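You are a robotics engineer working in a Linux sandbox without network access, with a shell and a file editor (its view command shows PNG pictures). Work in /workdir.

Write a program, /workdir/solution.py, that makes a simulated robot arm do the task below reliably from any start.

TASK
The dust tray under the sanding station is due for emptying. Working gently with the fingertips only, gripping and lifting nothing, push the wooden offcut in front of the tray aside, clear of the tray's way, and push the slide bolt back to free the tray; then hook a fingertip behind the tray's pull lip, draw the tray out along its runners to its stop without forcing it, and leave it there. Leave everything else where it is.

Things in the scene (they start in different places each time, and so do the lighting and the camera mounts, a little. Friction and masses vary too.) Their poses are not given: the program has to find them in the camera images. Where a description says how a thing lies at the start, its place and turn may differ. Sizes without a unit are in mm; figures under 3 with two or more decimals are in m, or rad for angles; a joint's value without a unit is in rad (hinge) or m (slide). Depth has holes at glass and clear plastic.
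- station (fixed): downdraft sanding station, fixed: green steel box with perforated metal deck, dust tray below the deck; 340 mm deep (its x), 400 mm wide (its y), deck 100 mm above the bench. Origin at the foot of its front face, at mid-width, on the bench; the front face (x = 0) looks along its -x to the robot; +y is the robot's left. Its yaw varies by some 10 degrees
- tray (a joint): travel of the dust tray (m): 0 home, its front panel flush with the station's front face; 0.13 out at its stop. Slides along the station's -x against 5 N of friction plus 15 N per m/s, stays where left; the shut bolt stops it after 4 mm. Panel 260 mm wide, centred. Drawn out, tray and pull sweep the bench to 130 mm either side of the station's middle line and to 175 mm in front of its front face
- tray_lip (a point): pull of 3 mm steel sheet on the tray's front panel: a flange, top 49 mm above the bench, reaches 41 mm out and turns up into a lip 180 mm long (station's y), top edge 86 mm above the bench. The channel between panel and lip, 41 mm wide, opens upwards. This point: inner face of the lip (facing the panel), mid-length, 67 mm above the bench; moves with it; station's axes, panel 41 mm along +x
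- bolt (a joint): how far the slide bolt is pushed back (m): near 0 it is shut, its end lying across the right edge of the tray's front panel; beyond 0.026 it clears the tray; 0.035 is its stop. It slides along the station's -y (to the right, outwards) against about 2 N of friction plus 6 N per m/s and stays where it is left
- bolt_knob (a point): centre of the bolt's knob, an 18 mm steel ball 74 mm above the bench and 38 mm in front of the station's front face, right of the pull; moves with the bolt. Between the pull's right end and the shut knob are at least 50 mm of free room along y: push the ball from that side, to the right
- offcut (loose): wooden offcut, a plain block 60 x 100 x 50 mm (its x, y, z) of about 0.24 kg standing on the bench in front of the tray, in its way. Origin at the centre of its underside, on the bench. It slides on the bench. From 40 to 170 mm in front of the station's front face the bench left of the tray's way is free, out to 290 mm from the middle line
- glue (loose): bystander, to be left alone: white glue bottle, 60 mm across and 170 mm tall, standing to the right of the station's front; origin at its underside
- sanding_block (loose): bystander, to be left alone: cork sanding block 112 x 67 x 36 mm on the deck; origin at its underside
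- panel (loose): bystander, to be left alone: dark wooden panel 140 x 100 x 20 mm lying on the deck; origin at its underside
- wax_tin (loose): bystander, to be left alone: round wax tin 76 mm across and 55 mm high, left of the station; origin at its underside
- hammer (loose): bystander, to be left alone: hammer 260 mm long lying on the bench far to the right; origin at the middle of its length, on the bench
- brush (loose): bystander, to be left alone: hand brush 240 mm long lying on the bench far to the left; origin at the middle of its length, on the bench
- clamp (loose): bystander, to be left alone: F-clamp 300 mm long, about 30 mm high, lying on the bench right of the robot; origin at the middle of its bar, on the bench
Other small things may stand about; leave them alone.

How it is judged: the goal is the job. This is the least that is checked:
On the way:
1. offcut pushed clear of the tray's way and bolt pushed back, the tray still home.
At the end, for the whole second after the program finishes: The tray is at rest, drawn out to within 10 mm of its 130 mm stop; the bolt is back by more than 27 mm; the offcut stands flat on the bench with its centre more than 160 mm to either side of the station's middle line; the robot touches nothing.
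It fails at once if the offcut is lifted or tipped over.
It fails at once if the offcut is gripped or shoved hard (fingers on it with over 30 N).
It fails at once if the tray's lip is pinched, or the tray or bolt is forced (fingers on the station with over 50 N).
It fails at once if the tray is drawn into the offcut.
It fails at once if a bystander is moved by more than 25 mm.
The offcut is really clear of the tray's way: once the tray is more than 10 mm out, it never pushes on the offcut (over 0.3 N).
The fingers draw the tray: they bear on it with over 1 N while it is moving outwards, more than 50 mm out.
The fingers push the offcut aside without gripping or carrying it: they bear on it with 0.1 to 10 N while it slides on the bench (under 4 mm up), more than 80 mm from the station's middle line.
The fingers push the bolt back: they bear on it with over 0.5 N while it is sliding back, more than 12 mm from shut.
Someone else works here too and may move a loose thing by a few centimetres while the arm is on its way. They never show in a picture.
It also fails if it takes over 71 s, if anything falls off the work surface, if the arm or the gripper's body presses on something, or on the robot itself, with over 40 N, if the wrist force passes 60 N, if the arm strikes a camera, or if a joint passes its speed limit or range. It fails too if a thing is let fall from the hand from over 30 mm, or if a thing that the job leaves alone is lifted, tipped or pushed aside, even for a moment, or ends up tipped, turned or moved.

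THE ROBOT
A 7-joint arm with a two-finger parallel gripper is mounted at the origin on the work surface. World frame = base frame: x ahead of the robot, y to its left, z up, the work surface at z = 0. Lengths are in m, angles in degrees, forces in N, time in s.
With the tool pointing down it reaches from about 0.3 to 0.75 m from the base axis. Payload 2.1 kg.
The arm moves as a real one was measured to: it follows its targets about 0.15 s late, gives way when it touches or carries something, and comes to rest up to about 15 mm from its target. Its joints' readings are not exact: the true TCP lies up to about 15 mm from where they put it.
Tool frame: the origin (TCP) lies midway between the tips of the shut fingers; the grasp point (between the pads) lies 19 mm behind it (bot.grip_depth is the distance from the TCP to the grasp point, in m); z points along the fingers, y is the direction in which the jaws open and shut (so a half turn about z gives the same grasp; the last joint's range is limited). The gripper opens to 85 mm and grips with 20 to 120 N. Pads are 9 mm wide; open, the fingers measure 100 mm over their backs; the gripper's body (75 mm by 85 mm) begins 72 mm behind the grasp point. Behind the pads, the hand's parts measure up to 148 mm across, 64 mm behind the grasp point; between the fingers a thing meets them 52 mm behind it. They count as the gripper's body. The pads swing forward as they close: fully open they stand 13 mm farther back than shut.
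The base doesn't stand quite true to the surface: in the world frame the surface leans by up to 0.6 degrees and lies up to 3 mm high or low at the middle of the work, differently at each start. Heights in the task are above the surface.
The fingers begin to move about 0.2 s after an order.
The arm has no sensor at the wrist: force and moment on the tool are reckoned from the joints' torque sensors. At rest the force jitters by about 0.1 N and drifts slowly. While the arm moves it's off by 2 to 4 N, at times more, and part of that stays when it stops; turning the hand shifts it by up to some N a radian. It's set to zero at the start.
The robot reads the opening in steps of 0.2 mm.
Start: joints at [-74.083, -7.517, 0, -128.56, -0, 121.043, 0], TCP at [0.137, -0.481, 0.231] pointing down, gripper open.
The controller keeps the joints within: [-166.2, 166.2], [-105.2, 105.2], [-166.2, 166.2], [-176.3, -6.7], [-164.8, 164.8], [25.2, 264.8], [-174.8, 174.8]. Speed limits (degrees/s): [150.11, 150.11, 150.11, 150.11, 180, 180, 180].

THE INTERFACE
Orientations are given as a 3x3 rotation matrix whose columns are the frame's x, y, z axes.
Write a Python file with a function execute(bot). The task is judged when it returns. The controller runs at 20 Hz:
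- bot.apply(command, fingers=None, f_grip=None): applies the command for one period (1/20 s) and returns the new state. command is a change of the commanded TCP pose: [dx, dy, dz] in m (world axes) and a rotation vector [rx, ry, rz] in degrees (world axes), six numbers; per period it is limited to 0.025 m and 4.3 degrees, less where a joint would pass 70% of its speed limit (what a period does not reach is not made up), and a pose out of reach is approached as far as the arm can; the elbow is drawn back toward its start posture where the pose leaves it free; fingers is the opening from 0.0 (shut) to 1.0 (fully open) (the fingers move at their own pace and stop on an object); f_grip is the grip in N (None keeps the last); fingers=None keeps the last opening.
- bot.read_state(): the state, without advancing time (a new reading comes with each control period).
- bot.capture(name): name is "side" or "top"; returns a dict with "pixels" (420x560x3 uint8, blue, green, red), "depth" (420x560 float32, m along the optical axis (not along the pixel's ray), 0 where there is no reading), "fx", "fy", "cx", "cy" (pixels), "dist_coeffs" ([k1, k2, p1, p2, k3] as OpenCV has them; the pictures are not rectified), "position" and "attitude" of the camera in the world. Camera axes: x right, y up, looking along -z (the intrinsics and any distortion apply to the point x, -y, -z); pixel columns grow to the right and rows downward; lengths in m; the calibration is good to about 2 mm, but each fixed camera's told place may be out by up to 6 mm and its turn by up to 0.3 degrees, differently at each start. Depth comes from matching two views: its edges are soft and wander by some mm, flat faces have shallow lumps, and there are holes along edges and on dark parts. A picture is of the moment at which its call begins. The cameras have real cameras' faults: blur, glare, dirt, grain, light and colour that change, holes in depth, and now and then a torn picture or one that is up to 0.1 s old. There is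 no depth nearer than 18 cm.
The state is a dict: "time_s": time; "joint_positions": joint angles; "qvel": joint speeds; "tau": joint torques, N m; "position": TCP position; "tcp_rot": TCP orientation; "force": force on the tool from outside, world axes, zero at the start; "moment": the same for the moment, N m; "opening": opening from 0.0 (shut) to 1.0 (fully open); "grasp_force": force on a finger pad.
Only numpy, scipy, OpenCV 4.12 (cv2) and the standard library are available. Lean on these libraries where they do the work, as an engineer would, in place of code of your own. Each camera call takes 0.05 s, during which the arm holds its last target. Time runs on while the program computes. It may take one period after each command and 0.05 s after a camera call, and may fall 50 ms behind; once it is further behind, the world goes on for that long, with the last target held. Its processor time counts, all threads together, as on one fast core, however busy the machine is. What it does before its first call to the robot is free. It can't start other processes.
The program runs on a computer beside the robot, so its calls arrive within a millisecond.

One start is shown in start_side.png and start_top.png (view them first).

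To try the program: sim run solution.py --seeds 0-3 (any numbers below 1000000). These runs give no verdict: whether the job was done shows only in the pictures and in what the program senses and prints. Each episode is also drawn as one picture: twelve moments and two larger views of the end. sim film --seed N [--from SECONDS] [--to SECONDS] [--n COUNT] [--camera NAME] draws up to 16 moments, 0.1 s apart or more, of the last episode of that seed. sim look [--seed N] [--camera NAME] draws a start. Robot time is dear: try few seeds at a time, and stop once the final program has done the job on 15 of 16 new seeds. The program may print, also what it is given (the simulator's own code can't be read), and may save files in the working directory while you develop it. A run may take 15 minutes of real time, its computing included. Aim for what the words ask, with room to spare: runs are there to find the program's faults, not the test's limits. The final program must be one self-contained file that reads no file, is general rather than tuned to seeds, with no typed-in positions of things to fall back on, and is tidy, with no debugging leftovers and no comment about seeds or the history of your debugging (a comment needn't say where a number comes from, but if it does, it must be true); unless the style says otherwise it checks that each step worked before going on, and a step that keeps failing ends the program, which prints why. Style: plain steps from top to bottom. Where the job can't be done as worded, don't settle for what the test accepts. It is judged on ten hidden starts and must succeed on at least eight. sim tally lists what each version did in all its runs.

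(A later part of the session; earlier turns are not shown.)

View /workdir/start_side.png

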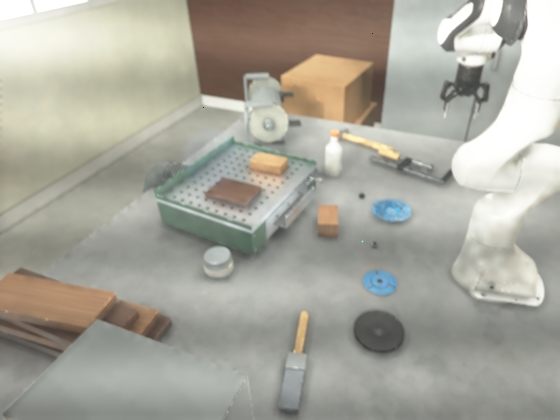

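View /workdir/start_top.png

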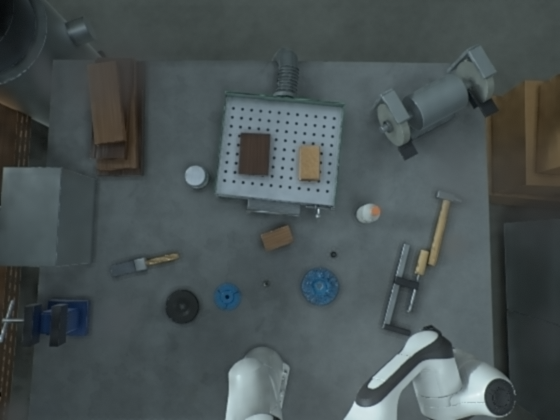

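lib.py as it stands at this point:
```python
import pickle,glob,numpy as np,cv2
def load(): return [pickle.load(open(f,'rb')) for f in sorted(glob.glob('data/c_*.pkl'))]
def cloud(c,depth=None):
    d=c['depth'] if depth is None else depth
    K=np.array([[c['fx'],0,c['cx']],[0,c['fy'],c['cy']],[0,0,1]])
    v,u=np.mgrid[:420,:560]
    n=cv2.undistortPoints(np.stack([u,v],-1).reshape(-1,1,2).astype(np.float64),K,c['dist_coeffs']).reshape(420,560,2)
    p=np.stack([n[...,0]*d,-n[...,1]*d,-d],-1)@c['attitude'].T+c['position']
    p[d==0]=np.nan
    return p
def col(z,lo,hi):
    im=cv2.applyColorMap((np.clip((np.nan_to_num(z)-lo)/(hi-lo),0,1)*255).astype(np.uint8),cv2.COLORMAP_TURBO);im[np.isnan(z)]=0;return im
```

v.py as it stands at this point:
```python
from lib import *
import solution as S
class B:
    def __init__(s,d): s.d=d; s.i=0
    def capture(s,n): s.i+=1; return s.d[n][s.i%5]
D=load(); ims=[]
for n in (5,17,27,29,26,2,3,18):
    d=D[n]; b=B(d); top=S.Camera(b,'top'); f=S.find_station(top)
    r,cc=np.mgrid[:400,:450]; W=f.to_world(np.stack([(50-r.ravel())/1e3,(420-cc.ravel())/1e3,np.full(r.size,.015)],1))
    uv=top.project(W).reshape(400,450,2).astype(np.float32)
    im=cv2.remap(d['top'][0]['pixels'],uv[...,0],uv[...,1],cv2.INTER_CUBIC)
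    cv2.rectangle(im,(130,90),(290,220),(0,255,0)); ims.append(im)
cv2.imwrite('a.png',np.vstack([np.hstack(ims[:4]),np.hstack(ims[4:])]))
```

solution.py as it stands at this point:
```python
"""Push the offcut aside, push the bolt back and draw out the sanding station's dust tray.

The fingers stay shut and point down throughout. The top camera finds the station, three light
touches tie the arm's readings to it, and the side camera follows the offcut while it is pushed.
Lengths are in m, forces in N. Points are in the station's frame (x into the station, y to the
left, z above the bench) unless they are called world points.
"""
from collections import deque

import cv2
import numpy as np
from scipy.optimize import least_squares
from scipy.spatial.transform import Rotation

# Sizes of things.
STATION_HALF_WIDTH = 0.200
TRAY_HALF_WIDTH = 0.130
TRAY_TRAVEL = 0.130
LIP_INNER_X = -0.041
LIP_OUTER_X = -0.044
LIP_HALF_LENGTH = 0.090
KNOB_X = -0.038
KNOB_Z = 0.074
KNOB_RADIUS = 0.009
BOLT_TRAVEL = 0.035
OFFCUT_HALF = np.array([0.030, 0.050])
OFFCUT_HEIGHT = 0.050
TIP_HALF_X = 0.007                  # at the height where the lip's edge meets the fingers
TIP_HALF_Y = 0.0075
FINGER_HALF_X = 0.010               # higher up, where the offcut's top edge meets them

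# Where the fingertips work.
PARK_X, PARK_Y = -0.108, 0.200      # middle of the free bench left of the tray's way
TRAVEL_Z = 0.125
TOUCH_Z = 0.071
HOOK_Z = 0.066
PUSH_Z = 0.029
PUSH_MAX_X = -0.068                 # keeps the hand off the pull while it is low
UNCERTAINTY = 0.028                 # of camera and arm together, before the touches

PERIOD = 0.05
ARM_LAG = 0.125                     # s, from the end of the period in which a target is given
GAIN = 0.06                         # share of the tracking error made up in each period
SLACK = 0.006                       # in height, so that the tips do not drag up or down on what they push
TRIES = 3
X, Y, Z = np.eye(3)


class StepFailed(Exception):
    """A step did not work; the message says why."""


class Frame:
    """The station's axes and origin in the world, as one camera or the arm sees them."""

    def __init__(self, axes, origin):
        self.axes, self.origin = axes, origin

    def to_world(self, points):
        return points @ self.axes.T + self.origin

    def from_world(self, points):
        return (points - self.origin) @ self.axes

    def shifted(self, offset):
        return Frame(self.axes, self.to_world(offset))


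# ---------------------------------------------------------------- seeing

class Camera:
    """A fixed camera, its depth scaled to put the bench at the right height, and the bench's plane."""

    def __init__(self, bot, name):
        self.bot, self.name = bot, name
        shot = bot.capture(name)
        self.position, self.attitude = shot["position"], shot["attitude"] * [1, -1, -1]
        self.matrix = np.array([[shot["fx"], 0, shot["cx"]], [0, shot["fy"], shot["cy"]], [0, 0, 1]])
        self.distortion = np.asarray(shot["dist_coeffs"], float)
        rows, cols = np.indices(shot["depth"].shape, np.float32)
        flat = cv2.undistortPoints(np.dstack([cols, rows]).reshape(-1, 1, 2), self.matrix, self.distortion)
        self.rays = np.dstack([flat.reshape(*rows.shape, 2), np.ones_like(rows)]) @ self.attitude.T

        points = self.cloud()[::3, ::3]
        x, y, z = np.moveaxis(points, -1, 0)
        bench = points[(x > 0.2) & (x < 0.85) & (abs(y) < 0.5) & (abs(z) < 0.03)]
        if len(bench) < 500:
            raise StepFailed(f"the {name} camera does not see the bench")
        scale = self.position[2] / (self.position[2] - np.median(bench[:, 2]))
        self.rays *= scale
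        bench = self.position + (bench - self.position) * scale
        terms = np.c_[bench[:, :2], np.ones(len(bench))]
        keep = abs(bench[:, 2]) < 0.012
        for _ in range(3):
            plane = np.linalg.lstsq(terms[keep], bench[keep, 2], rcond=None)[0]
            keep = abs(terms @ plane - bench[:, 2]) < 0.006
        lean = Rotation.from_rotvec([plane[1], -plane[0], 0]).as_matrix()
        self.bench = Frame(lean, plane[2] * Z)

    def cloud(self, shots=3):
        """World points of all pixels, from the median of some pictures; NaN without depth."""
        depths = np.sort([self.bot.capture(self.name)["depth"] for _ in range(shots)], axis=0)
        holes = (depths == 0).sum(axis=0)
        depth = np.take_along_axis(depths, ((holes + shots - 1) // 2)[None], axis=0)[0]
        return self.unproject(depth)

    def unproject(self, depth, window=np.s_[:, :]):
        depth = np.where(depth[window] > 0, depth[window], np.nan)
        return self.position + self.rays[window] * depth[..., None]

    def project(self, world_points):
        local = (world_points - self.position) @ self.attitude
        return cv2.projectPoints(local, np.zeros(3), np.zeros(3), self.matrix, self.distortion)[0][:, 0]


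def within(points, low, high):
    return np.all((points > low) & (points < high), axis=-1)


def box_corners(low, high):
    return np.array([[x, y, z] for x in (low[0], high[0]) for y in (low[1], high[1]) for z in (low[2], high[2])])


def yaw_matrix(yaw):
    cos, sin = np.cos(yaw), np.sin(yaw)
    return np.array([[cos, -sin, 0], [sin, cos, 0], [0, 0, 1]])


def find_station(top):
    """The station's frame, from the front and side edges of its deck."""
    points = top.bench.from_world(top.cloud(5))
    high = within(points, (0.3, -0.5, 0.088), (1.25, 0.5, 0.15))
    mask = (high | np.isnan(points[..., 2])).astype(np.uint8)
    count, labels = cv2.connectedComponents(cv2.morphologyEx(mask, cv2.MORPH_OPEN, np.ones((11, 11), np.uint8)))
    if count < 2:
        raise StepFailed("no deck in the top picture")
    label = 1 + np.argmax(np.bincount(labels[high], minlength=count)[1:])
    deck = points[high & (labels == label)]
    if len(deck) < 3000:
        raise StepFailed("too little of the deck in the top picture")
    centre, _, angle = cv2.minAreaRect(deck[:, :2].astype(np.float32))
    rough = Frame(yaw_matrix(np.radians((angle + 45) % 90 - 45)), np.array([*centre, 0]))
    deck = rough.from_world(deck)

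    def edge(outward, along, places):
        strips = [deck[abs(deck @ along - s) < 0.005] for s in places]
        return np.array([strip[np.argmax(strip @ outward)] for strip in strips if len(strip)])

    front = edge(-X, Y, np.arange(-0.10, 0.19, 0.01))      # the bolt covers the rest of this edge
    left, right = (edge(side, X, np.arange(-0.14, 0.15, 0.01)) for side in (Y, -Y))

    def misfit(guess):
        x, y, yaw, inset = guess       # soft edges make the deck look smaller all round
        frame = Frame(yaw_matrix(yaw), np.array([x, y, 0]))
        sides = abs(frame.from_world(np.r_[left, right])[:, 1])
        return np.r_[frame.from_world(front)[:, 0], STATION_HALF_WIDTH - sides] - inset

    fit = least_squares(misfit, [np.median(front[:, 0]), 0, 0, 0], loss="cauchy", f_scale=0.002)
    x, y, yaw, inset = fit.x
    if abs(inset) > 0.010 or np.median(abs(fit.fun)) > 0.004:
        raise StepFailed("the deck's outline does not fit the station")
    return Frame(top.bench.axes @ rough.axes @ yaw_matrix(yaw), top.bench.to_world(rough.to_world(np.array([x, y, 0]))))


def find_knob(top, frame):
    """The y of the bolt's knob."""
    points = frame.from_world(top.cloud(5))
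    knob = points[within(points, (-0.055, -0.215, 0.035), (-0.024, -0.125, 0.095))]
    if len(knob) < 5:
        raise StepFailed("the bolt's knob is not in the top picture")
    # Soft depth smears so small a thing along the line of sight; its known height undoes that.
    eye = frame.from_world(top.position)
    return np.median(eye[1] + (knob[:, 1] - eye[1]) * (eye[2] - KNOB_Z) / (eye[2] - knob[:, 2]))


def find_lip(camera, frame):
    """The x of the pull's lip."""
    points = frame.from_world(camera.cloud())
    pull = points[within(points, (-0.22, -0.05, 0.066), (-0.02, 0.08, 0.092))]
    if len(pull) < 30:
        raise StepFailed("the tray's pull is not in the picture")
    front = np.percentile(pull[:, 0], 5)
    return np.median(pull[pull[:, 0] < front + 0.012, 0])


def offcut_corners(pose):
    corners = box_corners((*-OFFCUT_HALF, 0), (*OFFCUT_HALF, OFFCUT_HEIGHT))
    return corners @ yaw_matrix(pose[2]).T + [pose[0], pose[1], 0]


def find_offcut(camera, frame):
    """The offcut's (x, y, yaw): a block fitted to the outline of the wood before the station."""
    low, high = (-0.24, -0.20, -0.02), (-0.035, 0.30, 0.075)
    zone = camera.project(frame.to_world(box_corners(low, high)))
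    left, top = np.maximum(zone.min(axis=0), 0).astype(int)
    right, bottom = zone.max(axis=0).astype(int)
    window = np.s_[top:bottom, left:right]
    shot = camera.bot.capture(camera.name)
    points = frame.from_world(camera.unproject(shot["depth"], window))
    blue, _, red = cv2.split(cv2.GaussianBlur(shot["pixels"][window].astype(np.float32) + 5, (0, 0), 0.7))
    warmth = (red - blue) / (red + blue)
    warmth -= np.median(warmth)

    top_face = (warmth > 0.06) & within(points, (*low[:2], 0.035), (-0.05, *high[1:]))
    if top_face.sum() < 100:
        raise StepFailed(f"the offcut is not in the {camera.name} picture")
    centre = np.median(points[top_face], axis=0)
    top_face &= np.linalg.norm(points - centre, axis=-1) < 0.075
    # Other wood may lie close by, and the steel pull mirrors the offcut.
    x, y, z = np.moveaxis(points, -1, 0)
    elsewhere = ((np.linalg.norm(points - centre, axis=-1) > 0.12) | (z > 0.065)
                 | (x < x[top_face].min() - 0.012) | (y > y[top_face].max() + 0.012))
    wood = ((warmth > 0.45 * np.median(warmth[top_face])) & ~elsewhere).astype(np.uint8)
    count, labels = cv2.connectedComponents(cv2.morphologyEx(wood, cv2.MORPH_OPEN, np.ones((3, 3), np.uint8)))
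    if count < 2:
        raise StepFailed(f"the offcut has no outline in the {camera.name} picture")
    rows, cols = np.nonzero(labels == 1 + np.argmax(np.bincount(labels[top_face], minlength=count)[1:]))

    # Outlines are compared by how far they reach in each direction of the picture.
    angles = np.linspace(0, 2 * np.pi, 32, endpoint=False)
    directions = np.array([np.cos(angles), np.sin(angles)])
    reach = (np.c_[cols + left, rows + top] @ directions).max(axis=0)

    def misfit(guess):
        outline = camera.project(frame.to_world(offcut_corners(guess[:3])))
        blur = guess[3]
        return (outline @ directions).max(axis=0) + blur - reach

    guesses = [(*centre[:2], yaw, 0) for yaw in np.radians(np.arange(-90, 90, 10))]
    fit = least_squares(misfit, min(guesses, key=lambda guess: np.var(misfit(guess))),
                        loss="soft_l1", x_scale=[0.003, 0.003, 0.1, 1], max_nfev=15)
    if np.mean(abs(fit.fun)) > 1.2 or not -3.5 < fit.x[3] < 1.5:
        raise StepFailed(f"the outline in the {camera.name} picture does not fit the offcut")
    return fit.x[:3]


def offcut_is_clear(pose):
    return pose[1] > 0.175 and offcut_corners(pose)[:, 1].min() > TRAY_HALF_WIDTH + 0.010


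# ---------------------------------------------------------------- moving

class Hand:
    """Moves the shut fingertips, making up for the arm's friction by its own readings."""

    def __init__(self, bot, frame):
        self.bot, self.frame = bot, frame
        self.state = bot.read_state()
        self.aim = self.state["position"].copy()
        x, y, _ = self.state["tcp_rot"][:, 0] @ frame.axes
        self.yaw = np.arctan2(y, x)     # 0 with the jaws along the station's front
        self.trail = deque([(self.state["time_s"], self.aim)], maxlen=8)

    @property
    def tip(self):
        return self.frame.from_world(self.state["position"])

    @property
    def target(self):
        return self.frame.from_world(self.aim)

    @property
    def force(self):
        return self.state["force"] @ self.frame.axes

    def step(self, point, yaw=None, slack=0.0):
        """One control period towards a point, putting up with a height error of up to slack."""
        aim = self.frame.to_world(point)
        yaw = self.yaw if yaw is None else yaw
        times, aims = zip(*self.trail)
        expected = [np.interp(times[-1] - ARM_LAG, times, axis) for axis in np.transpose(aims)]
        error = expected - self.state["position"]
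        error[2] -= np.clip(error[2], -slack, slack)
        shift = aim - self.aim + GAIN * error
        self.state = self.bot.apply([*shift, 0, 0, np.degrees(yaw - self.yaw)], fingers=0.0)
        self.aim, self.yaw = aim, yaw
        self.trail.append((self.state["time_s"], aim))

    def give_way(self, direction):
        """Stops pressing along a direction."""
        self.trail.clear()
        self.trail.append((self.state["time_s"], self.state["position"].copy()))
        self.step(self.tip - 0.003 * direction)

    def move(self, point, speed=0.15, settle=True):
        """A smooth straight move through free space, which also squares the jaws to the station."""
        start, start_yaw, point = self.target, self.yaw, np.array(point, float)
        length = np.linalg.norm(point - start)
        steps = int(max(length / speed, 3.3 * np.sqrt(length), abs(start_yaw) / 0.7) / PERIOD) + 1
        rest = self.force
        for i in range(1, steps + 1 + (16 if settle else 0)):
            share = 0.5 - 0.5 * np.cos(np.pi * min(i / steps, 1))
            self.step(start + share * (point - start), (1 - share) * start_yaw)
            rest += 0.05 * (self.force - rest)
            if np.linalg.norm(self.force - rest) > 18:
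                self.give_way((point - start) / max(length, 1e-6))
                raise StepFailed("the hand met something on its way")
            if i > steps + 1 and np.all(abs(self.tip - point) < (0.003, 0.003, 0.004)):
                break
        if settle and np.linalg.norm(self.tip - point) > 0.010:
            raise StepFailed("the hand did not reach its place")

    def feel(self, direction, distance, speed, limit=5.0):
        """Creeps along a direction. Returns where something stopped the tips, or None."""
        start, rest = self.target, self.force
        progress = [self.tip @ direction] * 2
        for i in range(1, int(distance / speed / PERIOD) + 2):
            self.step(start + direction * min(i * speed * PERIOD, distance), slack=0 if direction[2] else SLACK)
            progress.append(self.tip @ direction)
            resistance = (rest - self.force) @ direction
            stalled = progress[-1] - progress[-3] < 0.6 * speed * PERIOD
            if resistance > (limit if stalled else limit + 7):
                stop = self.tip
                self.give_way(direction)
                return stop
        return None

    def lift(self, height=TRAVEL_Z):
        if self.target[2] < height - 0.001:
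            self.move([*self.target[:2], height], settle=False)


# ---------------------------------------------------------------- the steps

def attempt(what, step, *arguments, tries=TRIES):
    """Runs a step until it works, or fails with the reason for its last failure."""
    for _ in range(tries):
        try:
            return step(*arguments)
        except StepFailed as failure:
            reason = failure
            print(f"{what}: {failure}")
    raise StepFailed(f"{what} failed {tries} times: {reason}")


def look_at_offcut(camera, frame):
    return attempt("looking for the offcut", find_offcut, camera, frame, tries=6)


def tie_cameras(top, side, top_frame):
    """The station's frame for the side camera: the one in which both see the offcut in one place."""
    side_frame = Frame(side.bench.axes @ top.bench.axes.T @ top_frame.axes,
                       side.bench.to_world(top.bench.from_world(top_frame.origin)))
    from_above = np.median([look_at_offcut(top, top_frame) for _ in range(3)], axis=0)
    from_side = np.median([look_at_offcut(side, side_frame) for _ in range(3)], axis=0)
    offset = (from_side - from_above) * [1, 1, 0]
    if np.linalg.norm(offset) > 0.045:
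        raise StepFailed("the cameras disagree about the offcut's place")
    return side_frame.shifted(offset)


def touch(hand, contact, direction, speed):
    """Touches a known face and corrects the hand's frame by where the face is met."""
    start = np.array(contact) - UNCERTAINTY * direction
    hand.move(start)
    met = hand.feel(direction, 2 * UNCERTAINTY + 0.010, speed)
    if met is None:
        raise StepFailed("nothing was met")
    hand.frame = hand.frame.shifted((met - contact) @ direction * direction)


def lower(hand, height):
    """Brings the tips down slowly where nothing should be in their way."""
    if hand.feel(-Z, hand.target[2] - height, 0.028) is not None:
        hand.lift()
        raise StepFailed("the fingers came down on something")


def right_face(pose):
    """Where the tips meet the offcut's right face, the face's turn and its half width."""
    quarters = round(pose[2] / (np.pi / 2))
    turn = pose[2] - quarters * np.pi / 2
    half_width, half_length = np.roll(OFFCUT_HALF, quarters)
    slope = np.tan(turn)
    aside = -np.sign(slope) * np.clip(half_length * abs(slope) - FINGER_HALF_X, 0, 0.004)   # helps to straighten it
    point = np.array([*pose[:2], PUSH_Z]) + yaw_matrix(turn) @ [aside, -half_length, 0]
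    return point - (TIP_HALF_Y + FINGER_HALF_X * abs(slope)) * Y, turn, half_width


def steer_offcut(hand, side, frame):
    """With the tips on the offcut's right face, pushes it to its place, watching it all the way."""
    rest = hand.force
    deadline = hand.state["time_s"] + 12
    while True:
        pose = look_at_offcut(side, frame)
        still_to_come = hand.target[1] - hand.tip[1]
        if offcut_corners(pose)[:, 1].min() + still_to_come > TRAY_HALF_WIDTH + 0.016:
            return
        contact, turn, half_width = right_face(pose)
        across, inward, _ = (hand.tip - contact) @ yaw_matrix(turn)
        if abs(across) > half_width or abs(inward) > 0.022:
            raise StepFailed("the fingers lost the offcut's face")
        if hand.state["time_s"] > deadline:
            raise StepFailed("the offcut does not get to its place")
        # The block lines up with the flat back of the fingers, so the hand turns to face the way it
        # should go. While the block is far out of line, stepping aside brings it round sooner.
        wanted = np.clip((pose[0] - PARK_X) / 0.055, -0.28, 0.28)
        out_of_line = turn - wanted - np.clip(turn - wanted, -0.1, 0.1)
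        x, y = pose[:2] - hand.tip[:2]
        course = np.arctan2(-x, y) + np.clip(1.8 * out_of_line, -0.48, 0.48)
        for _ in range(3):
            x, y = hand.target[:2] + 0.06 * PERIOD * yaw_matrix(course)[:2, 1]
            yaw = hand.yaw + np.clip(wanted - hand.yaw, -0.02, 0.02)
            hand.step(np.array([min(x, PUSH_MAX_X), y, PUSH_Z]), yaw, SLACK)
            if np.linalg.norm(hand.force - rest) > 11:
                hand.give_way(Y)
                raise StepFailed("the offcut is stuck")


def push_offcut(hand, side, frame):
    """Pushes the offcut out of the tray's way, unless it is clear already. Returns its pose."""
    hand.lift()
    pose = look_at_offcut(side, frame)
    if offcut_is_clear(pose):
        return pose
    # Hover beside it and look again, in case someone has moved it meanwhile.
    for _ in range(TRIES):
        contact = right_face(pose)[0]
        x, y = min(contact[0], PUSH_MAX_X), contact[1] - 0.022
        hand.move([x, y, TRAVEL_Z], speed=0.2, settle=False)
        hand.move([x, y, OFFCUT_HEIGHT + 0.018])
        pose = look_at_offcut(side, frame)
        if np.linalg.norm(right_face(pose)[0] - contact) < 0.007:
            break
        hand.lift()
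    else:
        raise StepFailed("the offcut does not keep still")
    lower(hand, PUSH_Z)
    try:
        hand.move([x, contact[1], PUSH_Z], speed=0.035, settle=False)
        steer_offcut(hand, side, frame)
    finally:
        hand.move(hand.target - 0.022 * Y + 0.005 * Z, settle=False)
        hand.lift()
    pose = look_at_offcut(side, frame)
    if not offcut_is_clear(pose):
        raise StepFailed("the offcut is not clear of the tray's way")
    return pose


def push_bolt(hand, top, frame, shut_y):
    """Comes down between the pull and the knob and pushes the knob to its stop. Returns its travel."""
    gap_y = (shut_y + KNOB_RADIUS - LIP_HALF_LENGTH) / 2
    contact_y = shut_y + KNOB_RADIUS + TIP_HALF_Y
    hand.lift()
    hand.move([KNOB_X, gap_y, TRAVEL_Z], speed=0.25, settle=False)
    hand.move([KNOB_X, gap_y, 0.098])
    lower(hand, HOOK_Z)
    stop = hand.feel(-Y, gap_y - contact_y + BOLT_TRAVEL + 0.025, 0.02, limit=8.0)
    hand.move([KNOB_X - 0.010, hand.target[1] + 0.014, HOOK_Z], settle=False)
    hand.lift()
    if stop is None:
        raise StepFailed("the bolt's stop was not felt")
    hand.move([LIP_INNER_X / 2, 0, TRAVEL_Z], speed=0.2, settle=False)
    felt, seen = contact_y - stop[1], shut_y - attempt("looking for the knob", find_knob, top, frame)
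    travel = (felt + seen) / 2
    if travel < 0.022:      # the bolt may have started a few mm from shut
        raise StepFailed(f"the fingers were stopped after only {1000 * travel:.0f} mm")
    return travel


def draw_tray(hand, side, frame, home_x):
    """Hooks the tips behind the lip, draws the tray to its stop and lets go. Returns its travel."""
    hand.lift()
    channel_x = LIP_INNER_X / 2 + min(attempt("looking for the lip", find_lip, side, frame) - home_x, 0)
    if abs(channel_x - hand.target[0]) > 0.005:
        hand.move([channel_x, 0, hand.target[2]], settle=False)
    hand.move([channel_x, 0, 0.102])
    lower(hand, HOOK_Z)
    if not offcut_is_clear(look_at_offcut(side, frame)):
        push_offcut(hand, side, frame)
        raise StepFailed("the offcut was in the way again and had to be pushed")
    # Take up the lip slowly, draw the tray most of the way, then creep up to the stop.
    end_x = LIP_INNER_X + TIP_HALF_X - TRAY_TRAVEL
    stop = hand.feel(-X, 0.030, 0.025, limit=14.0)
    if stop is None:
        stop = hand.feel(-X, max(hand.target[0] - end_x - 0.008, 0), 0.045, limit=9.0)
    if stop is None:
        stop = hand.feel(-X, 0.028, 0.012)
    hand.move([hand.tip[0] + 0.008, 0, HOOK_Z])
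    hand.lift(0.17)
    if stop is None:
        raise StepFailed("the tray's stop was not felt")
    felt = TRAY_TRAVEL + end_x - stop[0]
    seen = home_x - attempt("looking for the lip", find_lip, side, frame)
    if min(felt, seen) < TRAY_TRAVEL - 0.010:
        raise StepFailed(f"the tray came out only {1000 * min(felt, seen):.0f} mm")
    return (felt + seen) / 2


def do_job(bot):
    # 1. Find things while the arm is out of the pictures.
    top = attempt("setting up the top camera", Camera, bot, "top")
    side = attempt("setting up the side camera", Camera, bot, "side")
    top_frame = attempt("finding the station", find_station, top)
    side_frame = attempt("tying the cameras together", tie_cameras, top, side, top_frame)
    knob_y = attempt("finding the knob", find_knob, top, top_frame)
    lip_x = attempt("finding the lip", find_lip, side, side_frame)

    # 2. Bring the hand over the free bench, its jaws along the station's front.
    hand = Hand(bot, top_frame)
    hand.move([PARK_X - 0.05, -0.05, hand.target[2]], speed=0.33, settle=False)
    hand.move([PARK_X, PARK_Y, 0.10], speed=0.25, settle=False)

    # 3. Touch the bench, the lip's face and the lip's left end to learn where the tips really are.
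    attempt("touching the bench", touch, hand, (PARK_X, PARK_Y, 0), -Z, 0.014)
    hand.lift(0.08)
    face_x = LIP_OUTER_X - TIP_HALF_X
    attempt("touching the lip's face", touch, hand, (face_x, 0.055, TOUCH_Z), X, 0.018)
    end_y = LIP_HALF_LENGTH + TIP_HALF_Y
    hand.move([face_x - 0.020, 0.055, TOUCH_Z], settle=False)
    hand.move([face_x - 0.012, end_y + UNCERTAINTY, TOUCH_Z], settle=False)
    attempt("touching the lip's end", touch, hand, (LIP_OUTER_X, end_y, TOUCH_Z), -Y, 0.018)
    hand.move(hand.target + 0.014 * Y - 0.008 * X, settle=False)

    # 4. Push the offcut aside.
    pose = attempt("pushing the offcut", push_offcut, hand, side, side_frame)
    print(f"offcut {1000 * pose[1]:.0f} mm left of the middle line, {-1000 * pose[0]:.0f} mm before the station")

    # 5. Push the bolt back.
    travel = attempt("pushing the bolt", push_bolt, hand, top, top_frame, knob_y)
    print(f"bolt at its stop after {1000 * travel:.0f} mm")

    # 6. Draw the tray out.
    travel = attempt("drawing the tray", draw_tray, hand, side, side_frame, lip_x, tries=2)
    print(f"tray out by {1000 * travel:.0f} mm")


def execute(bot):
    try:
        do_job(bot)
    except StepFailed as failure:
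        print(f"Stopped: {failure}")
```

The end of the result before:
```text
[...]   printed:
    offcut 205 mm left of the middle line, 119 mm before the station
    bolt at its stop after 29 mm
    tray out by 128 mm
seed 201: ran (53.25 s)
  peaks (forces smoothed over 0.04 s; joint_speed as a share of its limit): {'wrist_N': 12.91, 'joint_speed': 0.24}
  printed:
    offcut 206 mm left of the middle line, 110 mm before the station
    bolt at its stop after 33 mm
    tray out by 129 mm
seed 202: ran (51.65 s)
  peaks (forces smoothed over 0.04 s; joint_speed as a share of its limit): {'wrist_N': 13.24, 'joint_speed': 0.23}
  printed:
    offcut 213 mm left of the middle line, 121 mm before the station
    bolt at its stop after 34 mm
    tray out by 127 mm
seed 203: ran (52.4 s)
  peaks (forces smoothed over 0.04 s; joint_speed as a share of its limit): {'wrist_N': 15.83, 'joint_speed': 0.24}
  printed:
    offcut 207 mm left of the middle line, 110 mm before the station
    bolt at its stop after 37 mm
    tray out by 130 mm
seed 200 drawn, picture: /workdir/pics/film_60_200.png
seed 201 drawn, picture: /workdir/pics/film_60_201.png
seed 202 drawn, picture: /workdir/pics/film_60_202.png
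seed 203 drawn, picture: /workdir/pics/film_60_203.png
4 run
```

```bash
cd /workdir; cat > ends.py <<'E'
import sys,cv2,numpy as np,glob
rows=[]
for s in sys.argv[1:]:
    im=cv2.imread(sorted(glob.glob(f'pics/film_*_{s}.png'),key=lambda f:int(f.split('_')[1]))[-1])
    a=cv2.resize(im[0:225,0:300],(600,450))[60:400,60:520]; r=np.hstack([a,im[735:1075,660:1120],im[735:1075,60:520]]); cv2.putText(r,s,(5,20),0,.7,(0,255,255),2); rows.append(r)
cv2.imwrite('a.png',np.vstack(rows))
E
python3 ends.py 200 201 202 203; sim film --seed 200 --from 33 --to 41 --n 12
```

View /workdir/a.png

```text
picture: /workdir/pics/part_0_200.png
```

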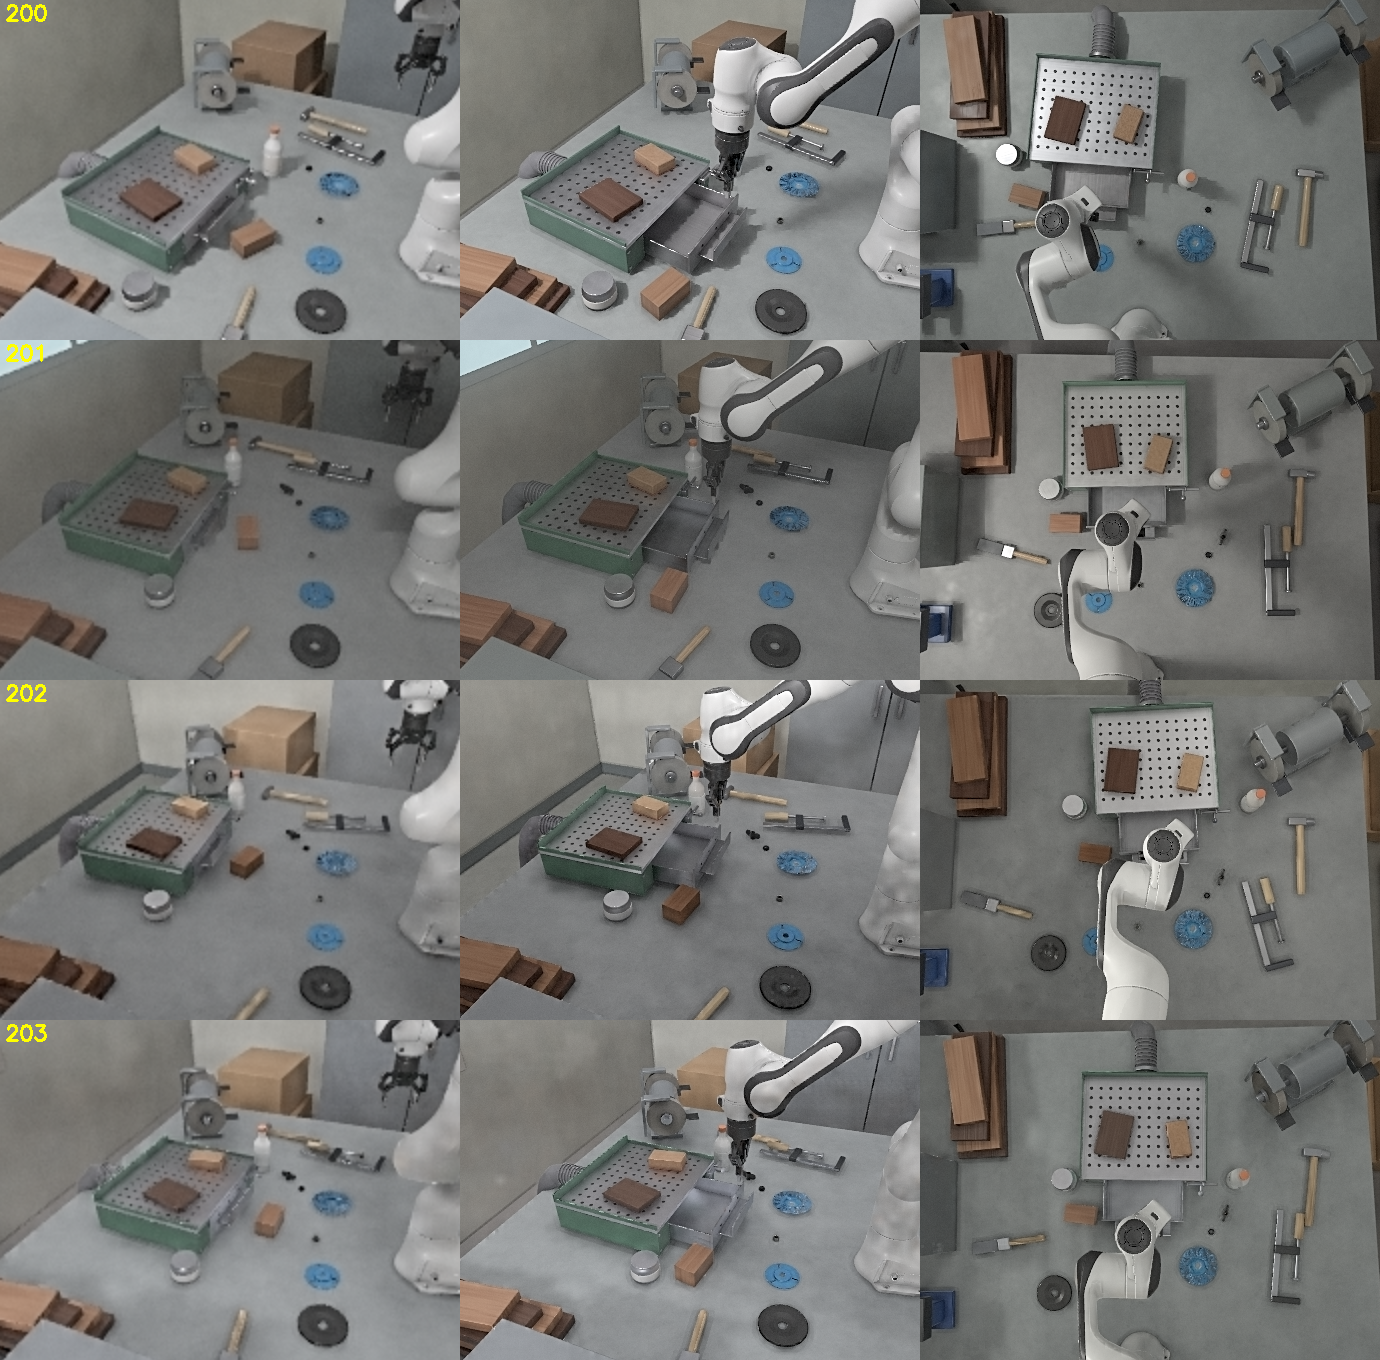

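View /workdir/pics/part_0_200.png

```bash
cd /workdir; sim run solution.py --seeds 204-207 | grep -v drawn; sim run solution.py --seeds 208-209 | grep -v drawn
```

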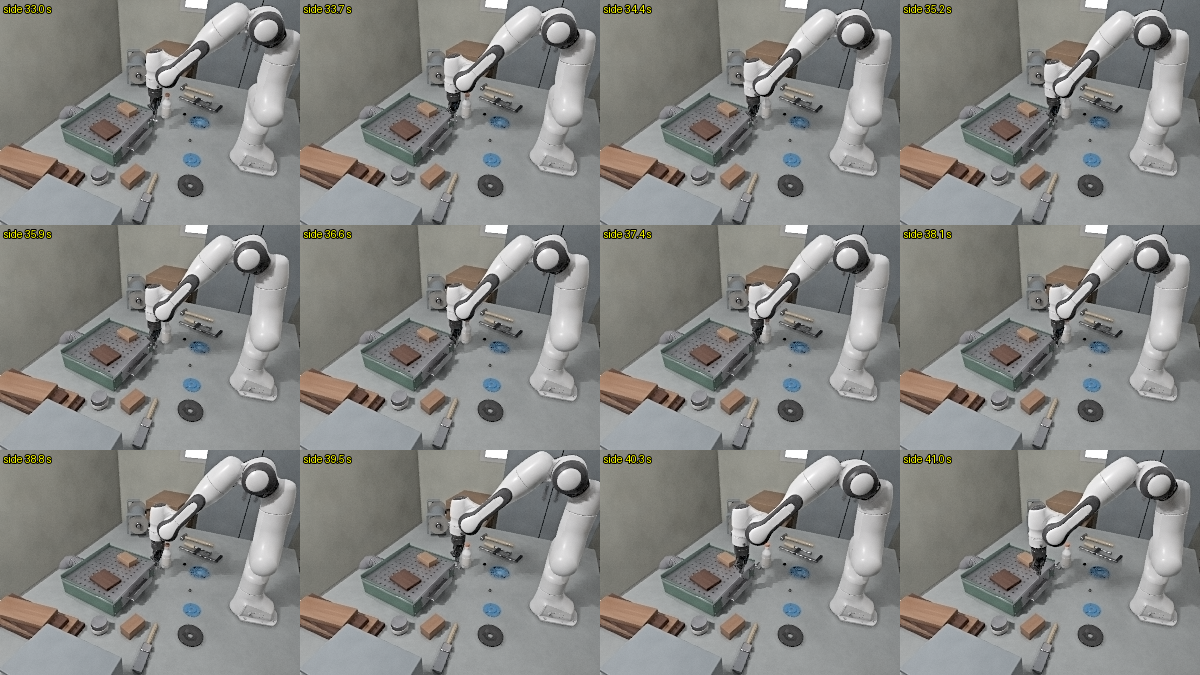

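```text
seed 204: ran (53.65 s)
  peaks (forces smoothed over 0.04 s; joint_speed as a share of its limit): {'wrist_N': 12.63, 'joint_speed': 0.23}
  printed:
    offcut 206 mm left of the middle line, 105 mm before the station
    bolt at its stop after 37 mm
    tray out by 129 mm
seed 205: ran (52.25 s)
  peaks (forces smoothed over 0.04 s; joint_speed as a share of its limit): {'wrist_N': 13.21, 'joint_speed': 0.27}
  printed:
    offcut 207 mm left of the middle line, 112 mm before the station
    bolt at its stop after 37 mm
    tray out by 130 mm
seed 206: ran (52.1 s)
  peaks (forces smoothed over 0.04 s; joint_speed as a share of its limit): {'wrist_N': 13.76, 'joint_speed': 0.21}
  printed:
    offcut 209 mm left of the middle line, 116 mm before the station
    bolt at its stop after 29 mm
    tray out by 128 mm
seed 207: ran (51.8 s)
  peaks (forces smoothed over 0.04 s; joint_speed as a share of its limit): {'wrist_N': 15.38, 'joint_speed': 0.22}
  printed:
    looking for the offcut: the outline in the side picture does not fit the offcut
    looking for the offcut: the outline in the side picture does not fit the offcut
    looking for the offcut: the outline in the side picture does not fit the offcut
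    offcut 209 mm left of the middle line, 104 mm before the station
    bolt at its stop after 33 mm
    tray out by 128 mm
4 run
seed 208: ran (50.4 s)
  peaks (forces smoothed over 0.04 s; joint_speed as a share of its limit): {'wrist_N': 12.63, 'joint_speed': 0.19}
  printed:
    offcut 208 mm left of the middle line, 116 mm before the station
    bolt at its stop after 32 mm
    tray out by 129 mm
seed 209: ran (50.25 s)
  peaks (forces smoothed over 0.04 s; joint_speed as a share of its limit): {'wrist_N': 12.55, 'joint_speed': 0.27}
  printed:
    offcut 211 mm left of the middle line, 121 mm before the station
    bolt at its stop after 37 mm
    tray out by 130 mm
2 run
```

```bash
cd /workdir; cat > t2.py <<'E'

import pickle
_ex=execute
def execute(bot):
    global find_offcut, least_squares
    fo=find_offcut; ls=least_squares; S=[]; last={}
    class B:
        def __getattr__(s,k): return getattr(bot,k)
        def capture(s,n): last['shot']=bot.capture(n); return last['shot']
    def least_squares(*a,**k): last['fit']=ls(*a,**k); return last['fit']
    def find_offcut(c,f):
        try: return fo(c,f)
        finally:
            t=bot.read_state()['time_s']; S.append((t,c.name,last['shot'],last['fit'].x,np.mean(abs(last['fit'].fun)),f.axes,f.origin,np.linalg.norm(c.rays[200,280])))
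            if t>33: raise KeyError
    global push_bolt
    def push_bolt(*a): raise KeyError
    try: _ex(B())
    except KeyError: pass
    pickle.dump(S,open('/workdir/data/s207.pkl','wb'))
E
cat solution.py t2.py > dev2.py; sim run dev2.py --seeds 207
cat > v.py <<'E'
from lib import *
import solution as So
np.set_printoptions(precision=1,suppress=True,linewidth=200)
S=pickle.load(open('data/s207.pkl','rb')); cols=[]
for t,n,c,x,r,A,o,_ in S: print(round(t,2),n,x*[1e3,1e3,57.3,1],round(r,2))
for t,n,c,x,r,A,o,_ in sorted(S,key=lambda s:-s[4])[:6]:
    L=(So.Frame(A,o).to_world(So.offcut_corners(x[:3]))-c['position'])@c['attitude']*[1,-1,-1]
    uv=cv2.projectPoints(L,np.zeros(3),np.zeros(3),np.array([[c['fx'],0,c['cx']],[0,c['fy'],c['cy']],[0,0,1]]),c['dist_coeffs'])[0][:,0]; u,v=uv.mean(0).astype(int)-40
    px=c['pixels'][v:v+80,u:u+80]; bl,_,rr=cv2.split(cv2.GaussianBlur(px.astype(np.float32)+5,(0,0),.7)); w=(rr-bl)/(rr+bl); w-=np.median(w); ims=[]
    for im in (px,col(w,-.1,.5),col(cloud(c)[v:v+80,u:u+80,2],-.01,.1)):
        im=cv2.resize(im,None,fx=4,fy=4,interpolation=cv2.INTER_NEAREST)
        cv2.polylines(im,[cv2.convexHull(((uv-[u,v]+.5)*4).astype(np.int32))],True,(255,255,255)); ims.append(im)
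    cv2.putText(ims[0],f'{t:.2f} {r:.2f}',(3,15),0,.5,(0,255,255)); cols.append(np.vstack(ims))
cv2.imwrite('a.png',np.hstack(cols))
E
python3 v.py
```

View /workdir/a.png

```text
seed 207: ran (32.2 s)
  peaks (forces smoothed over 0.04 s; joint_speed as a share of its limit): {'wrist_N': 6.38, 'joint_speed': 0.22}
  printed:
    looking for the offcut: the outline in the side picture does not fit the offcut
    looking for the offcut: the outline in the side picture does not fit the offcut
    looking for the offcut: the outline in the side picture does not fit the offcut
    looking for the offcut: the outline in the side picture does not fit the offcut
    looking for the offcut: the outline in the side picture does not fit the offcut
    looking for the offcut: the outline in the side picture does not fit the offcut
    looking for the offcut: the outline in the side picture does not fit the offcut
    offcut 207 mm left of the middle line, 105 mm before the station
seed 207 drawn, picture: /workdir/pics/film_67_207.png
1 run
0.7 top [-127.6   50.4   18.4   -1.2] 0.65
0.75 top [-127.6   50.4   18.5   -1.2] 0.64
0.8 top [-127.7   50.4   18.6   -1.2] 0.66
0.85 side [-112.4   41.7    9.    -2.8] 0.59
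0.9 side [-112.    38.2    8.7   -3.4] 0.87
0.95 side [-114.3   41.4   10.3   -2.6] 0.87
20.75 side [-130.8   50.1   12.3   -2.5] 0.91
23.3 side [-124.4   45.1    2.8   -3.8] 1.15
23.35 side [-126.    49.5    8.5   -2.9] 1.12
25.45 side [-126.6   47.3   11.7   -3. ] 1.14
25.65 side [-127.6   46.5   12.9   -2.8] 0.83
25.85 side [-127.3   49.5    9.6   -3.1] 0.92
26.05 side [-127.    54.5    4.8   -3.5] 0.99
26.1 side [-127.6   58.8    7.2   -3.2] 0.88
26.3 side [-129.7   67.6    1.    -2.8] 1.16
26.5 side [-130.3   68.2   -9.    -3.5] 0.88
26.55 side [-132.2   76.3   -3.6   -2.3] 0.7
26.75 side [-132.9   83.2  -10.5   -2.9] 1.22
26.8 side [-131.5   82.4   -8.8   -1.8] 1.25
26.85 side [-131.8   86.1  -15.9   -2.7] 1.14
27.05 side [-132.7   90.1  -11.7   -2.7] 1.2
27.1 side [-131.4   91.7  -11.6   -2.2] 0.95
27.3 side [-130.3   97.7  -17.2   -3. ] 1.33
27.35 side [-132.2  107.1  -12.8   -1.9] 1.18
27.55 side [-130.   109.2  -12.9   -2. ] 1.05
27.75 side [-129.1  121.5  -12.4   -1.8] 1.18
27.95 side [-126.3  128.   -15.1   -1.7] 0.77
28.15 side [-123.5  138.3  -19.7   -1.7] 1.03
28.35 side [-119.6  148.4  -13.7   -1.3] 0.64
28.55 side [-114.4  157.7  -15.5   -1.6] 0.72
28.75 side [-112.7  172.3  -15.8   -0.9] 0.7
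28.95 side [-111.   178.6  -10.6   -1.2] 0.44
29.15 side [-107.1  188.5  -11.    -1.5] 0.49
29.35 side [-104.1  199.2   -8.5   -1.4] 0.56
30.9 side [-104.7  207.1   -6.8   -1.3] 0.54
```

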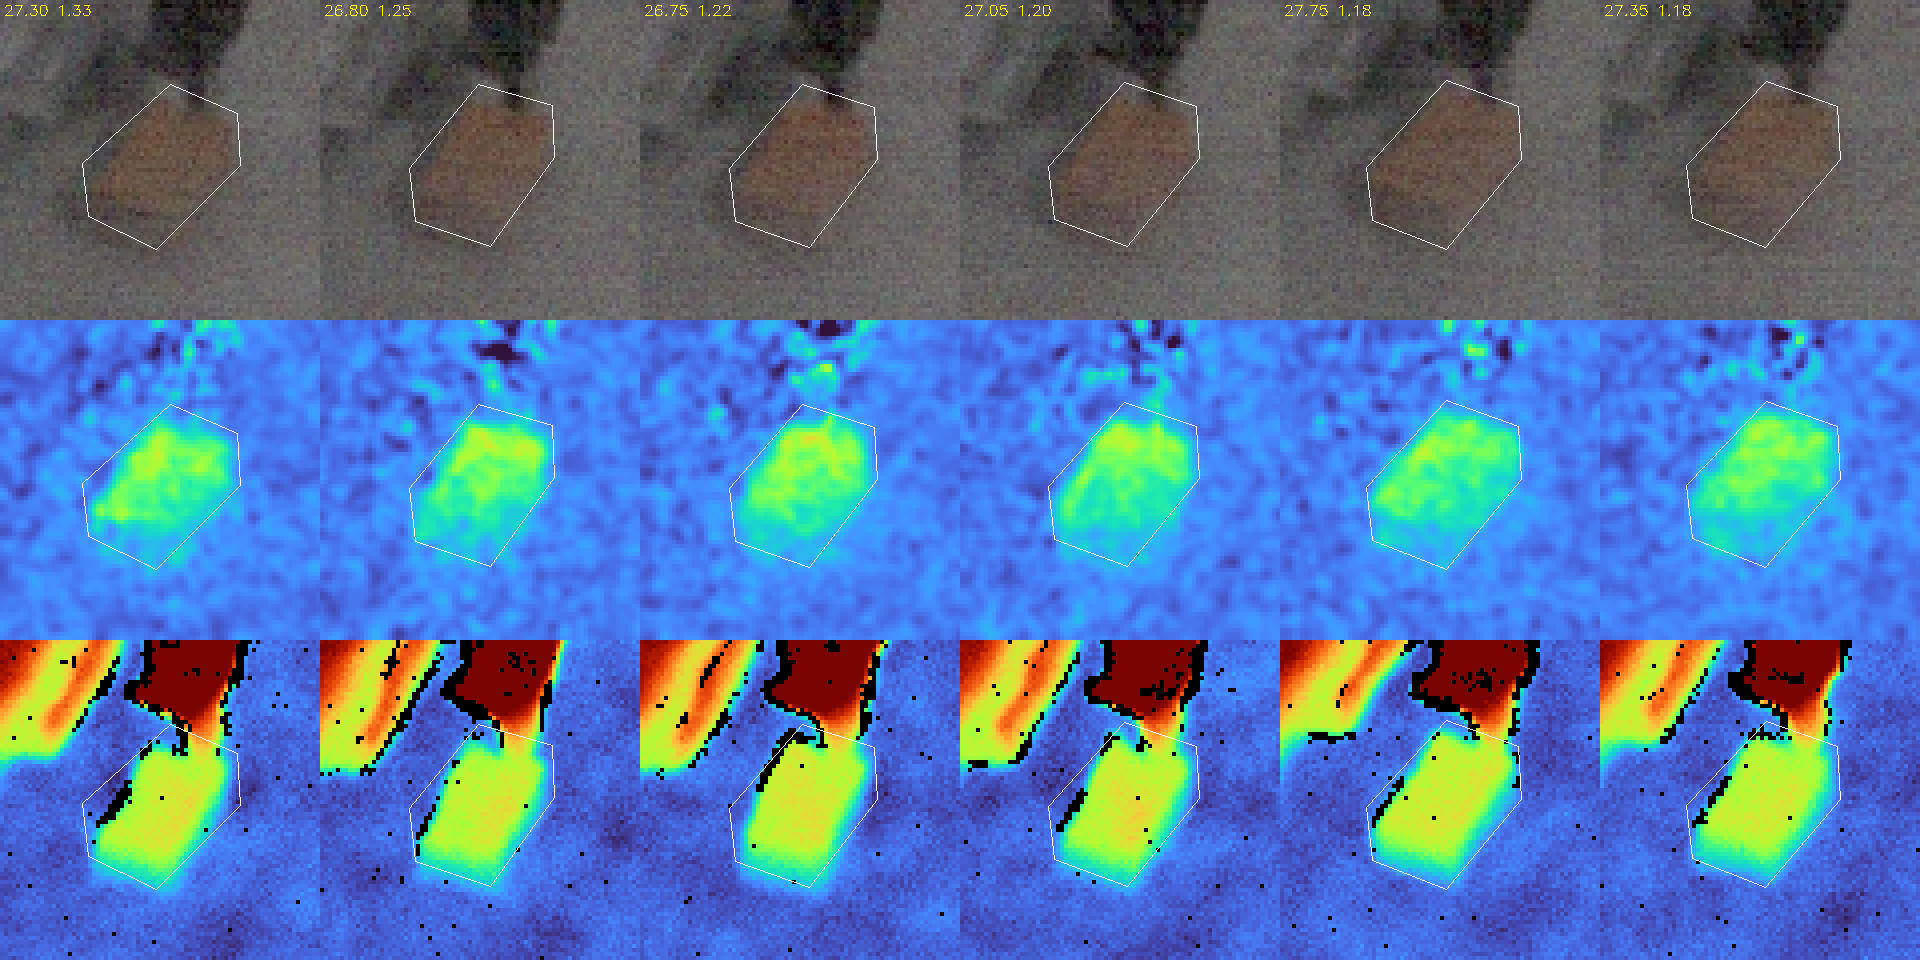

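```bash
cd /workdir; cp solution.py v1.py; python3 - <<'E'
s=open('solution.py').read()
def rep(a,b):
    global s
    assert s.count(a)==1,a
    s=s.replace(a,b)
a=s.index("    top_face = (warmth > 0.06)"); b=s.index("    count, labels = cv2.connectedComponents(cv2.morphologyEx(wood")
s=s[:a]+'''    raised = within(points, (*low[:2], 0.012), (-0.05, *high[1:]))
    x, y, z = np.moveaxis(points, -1, 0)
    top_face = raised & (z > 0.035) & (warmth > 0.05)
    if top_face.any():
        centre = np.median(points[top_face], axis=0)
        distance = np.linalg.norm(points - centre, axis=-1)
        top_face &= distance < 0.075
    if top_face.sum() < 100:
        raise StepFailed(f"the offcut is not in the {camera.name} picture")
    # Dirt on the lens washes out colour, so less of it will do where the depth shows the block.
    # Other wood may lie close by, and the steel pull mirrors the offcut.
    wood = warmth > np.where(raised & (z < 0.058), 0.15, 0.45) * np.median(warmth[top_face])
    elsewhere = (distance > 0.12) | (z > 0.065) | (x < x[top_face].min() - 0.012) | (y > y[top_face].max() + 0.012)
    wood = (wood & ~elsewhere).astype(np.uint8)
'''+s[b:]
rep("np.mean(abs(fit.fun)) > 1.2 or not -3.5 < fit.x[3] < 1.5","np.mean(abs(fit.fun)) > 1.8 or not -4.5 < fit.x[3] < 2.0")
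open('solution.py','w').write(s)
E
cat > off2.py <<'E'
from lib import *
import importlib
np.set_printoptions(precision=1,suppress=True,linewidth=200)
D=load(); S7=pickle.load(open('data/s207.pkl','rb'))
class B:
    def __init__(s,d): s.d=d; s.i=0
    def capture(s,n): s.i+=1; return s.d[n][s.i%len(s.d[n])]
for m in ('v1','solution'):
    S=importlib.import_module(m); ls=S.least_squares
    def LS(*a,**k):
        global last
        last=ls(*a,**k); return last
    S.least_squares=LS
    o=[]
    for d in D:
        b=B(d); top=S.Camera(b,'top'); side=S.Camera(b,'side'); f=S.find_station(top); sf=S.tie_cameras(top,side,f); r=[]
        for c,ff in ((top,f),(side,sf)):
            r.append([[*(S.find_offcut(c,ff)*[1e3,1e3,57.3]),last.x[3],np.mean(abs(last.fun))*10] for i in range(3)])
        r=np.array(r); o.append([*r[0].mean(0),*r[1].mean(0),r[1].std(0)[2],S.find_lip(side,sf)*1e3])
    o=np.array(o); print(m,'mean',o.mean(0),'\n max',o.max(0),'\n yaw diff',(o[:,2]-o[:,7]).std(),'lip',o[:,-1].std())
    if m=='v1': o1=o
    else: print('change',(o-o1).mean(0),(o-o1).std(0))
    sh=[s for s in S7 if s[1]=='side']; b=B({'side':[s[2] for s in sh[:3]]}); side=S.Camera(b,'side'); R=[]
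    for t,n,c,x,r,A,oo,_ in sh:
        b.d={'side':[c]}
        try: S.find_offcut(side,S.Frame(A,oo))
        except S.StepFailed: pass
        R.append([*(last.x*[1e3,1e3,57.3,1]),np.mean(abs(last.fun))])
    print(np.array(R).T)
E
OMP_NUM_THREADS=1 python3 off2.py
```

```text
v1 mean [-124.7    1.5   -0.5   -1.     5.2 -124.7    1.5   -1.6   -1.3    3.3    0.2  -42.6] 
 max [-111.5   48.    28.2   -0.6    6.6 -111.5   48.    29.8   -0.7    4.4    1.3  -37.3] 
 yaw diff 2.371831375928959 lip 2.4649604462508523
[[-112.4 -112.  -114.3 -130.8 -124.4 -126.  -126.6 -127.6 -127.3 -127.  -127.6 -129.7 -130.3 -132.2 -132.9 -131.5 -131.8 -132.7 -131.4 -130.3 -132.2 -130.  -129.1 -126.3 -123.5 -119.6 -114.4 -112.7
  -111.  -107.1 -104.1 -104.7]
 [  41.7   38.2   41.4   50.1   45.1   49.5   47.3   46.5   49.5   54.5   58.8   67.6   68.2   76.3   83.2   82.4   86.1   90.1   91.7   97.7  107.1  109.2  121.5  128.   138.3  148.4  157.7  172.3
   178.6  188.5  199.2  207.1]
 [   9.     8.7   10.3   12.3    2.8    8.5   11.7   12.9    9.6    4.8    7.2    1.    -9.    -3.6  -10.5   -8.8  -15.9  -11.7  -11.6  -17.2  -12.8  -12.9  -12.4  -15.1  -19.7  -13.7  -15.5  -15.8
   -10.6  -11.    -8.5   -6.8]
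 [  -2.8   -3.4   -2.6   -2.5   -3.8   -2.9   -3.    -2.8   -3.1   -3.5   -3.2   -2.8   -3.5   -2.3   -2.9   -1.8   -2.7   -2.7   -2.2   -3.    -1.9   -2.    -1.8   -1.7   -1.7   -1.3   -1.6   -0.9
    -1.2   -1.5   -1.4   -1.3]
 [   0.6    0.9    0.9    0.9    1.2    1.1    1.1    0.8    0.9    1.     0.9    1.2    0.9    0.7    1.2    1.2    1.1    1.2    0.9    1.3    1.2    1.1    1.2    0.8    1.     0.6    0.7    0.7
     0.4    0.5    0.6    0.5]]
solution mean [-124.7    2.3   -0.4   -0.3    4.8 -124.6    2.1   -2.1   -1.     4.1    0.7  -42.9] 
 max [-111.6   49.3   27.7    0.1    6.2 -111.4   48.    29.8   -0.5    5.1    1.8  -38. ] 
 yaw diff 2.85835656204485 lip 2.348473461529022
change [ 0.1  0.8  0.1  0.8 -0.4  0.1  0.6 -0.5  0.4  0.8  0.5 -0.3] [1.  1.1 1.4 0.2 0.7 1.1 1.2 1.  0.1 0.4 0.4 1.2]
[[-115.2 -113.5 -115.1 -130.3 -130.9 -129.1 -127.9 -128.7 -128.7 -130.7 -132.  -130.8 -134.  -134.1 -136.7 -133.4 -134.4 -135.1 -132.6 -133.8 -132.5 -131.6 -129.3 -126.8 -125.1 -120.2 -114.9 -113.2
  -111.6 -107.1 -106.1 -105.6]
 [  43.7   42.9   42.9   52.3   53.5   51.6   49.5   50.2   53.2   61.7   65.6   69.5   78.    78.6   89.2   84.8   92.2   93.    96.4  106.2  107.3  112.7  121.7  130.5  139.   147.5  156.5  171.
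   176.9  187.7  197.2  206.6]
 [  12.4   11.6    8.7   14.4   14.8   15.5   15.9   18.5   16.3   12.1   11.5    7.8    2.7    0.4   -3.3   -5.    -6.2   -5.4   -8.9   -8.4   -9.8   -9.1   -9.5  -12.   -12.5  -13.6  -15.1  -15.3
   -10.7  -12.2  -10.7   -8.9]
 [  -2.    -2.3   -2.    -1.8   -2.1   -1.6   -1.2   -1.7   -1.4   -1.6   -1.7   -1.2   -1.3   -1.3   -0.9   -1.    -1.1   -0.6   -1.4   -1.3   -1.2   -1.1   -1.1   -1.    -0.7   -1.1   -1.3   -0.6
    -0.8   -1.1   -0.8   -0.9]
 [   0.8    0.8    0.9    0.7    0.8    0.6    0.8    0.7    0.8    0.7    0.7    0.9    0.6    0.5    0.5    0.8    0.5    0.6    0.6    0.4    0.7    0.4    0.6    0.6    0.5    0.7    0.8    0.6
     0.6    0.5    0.5    0.5]]
```

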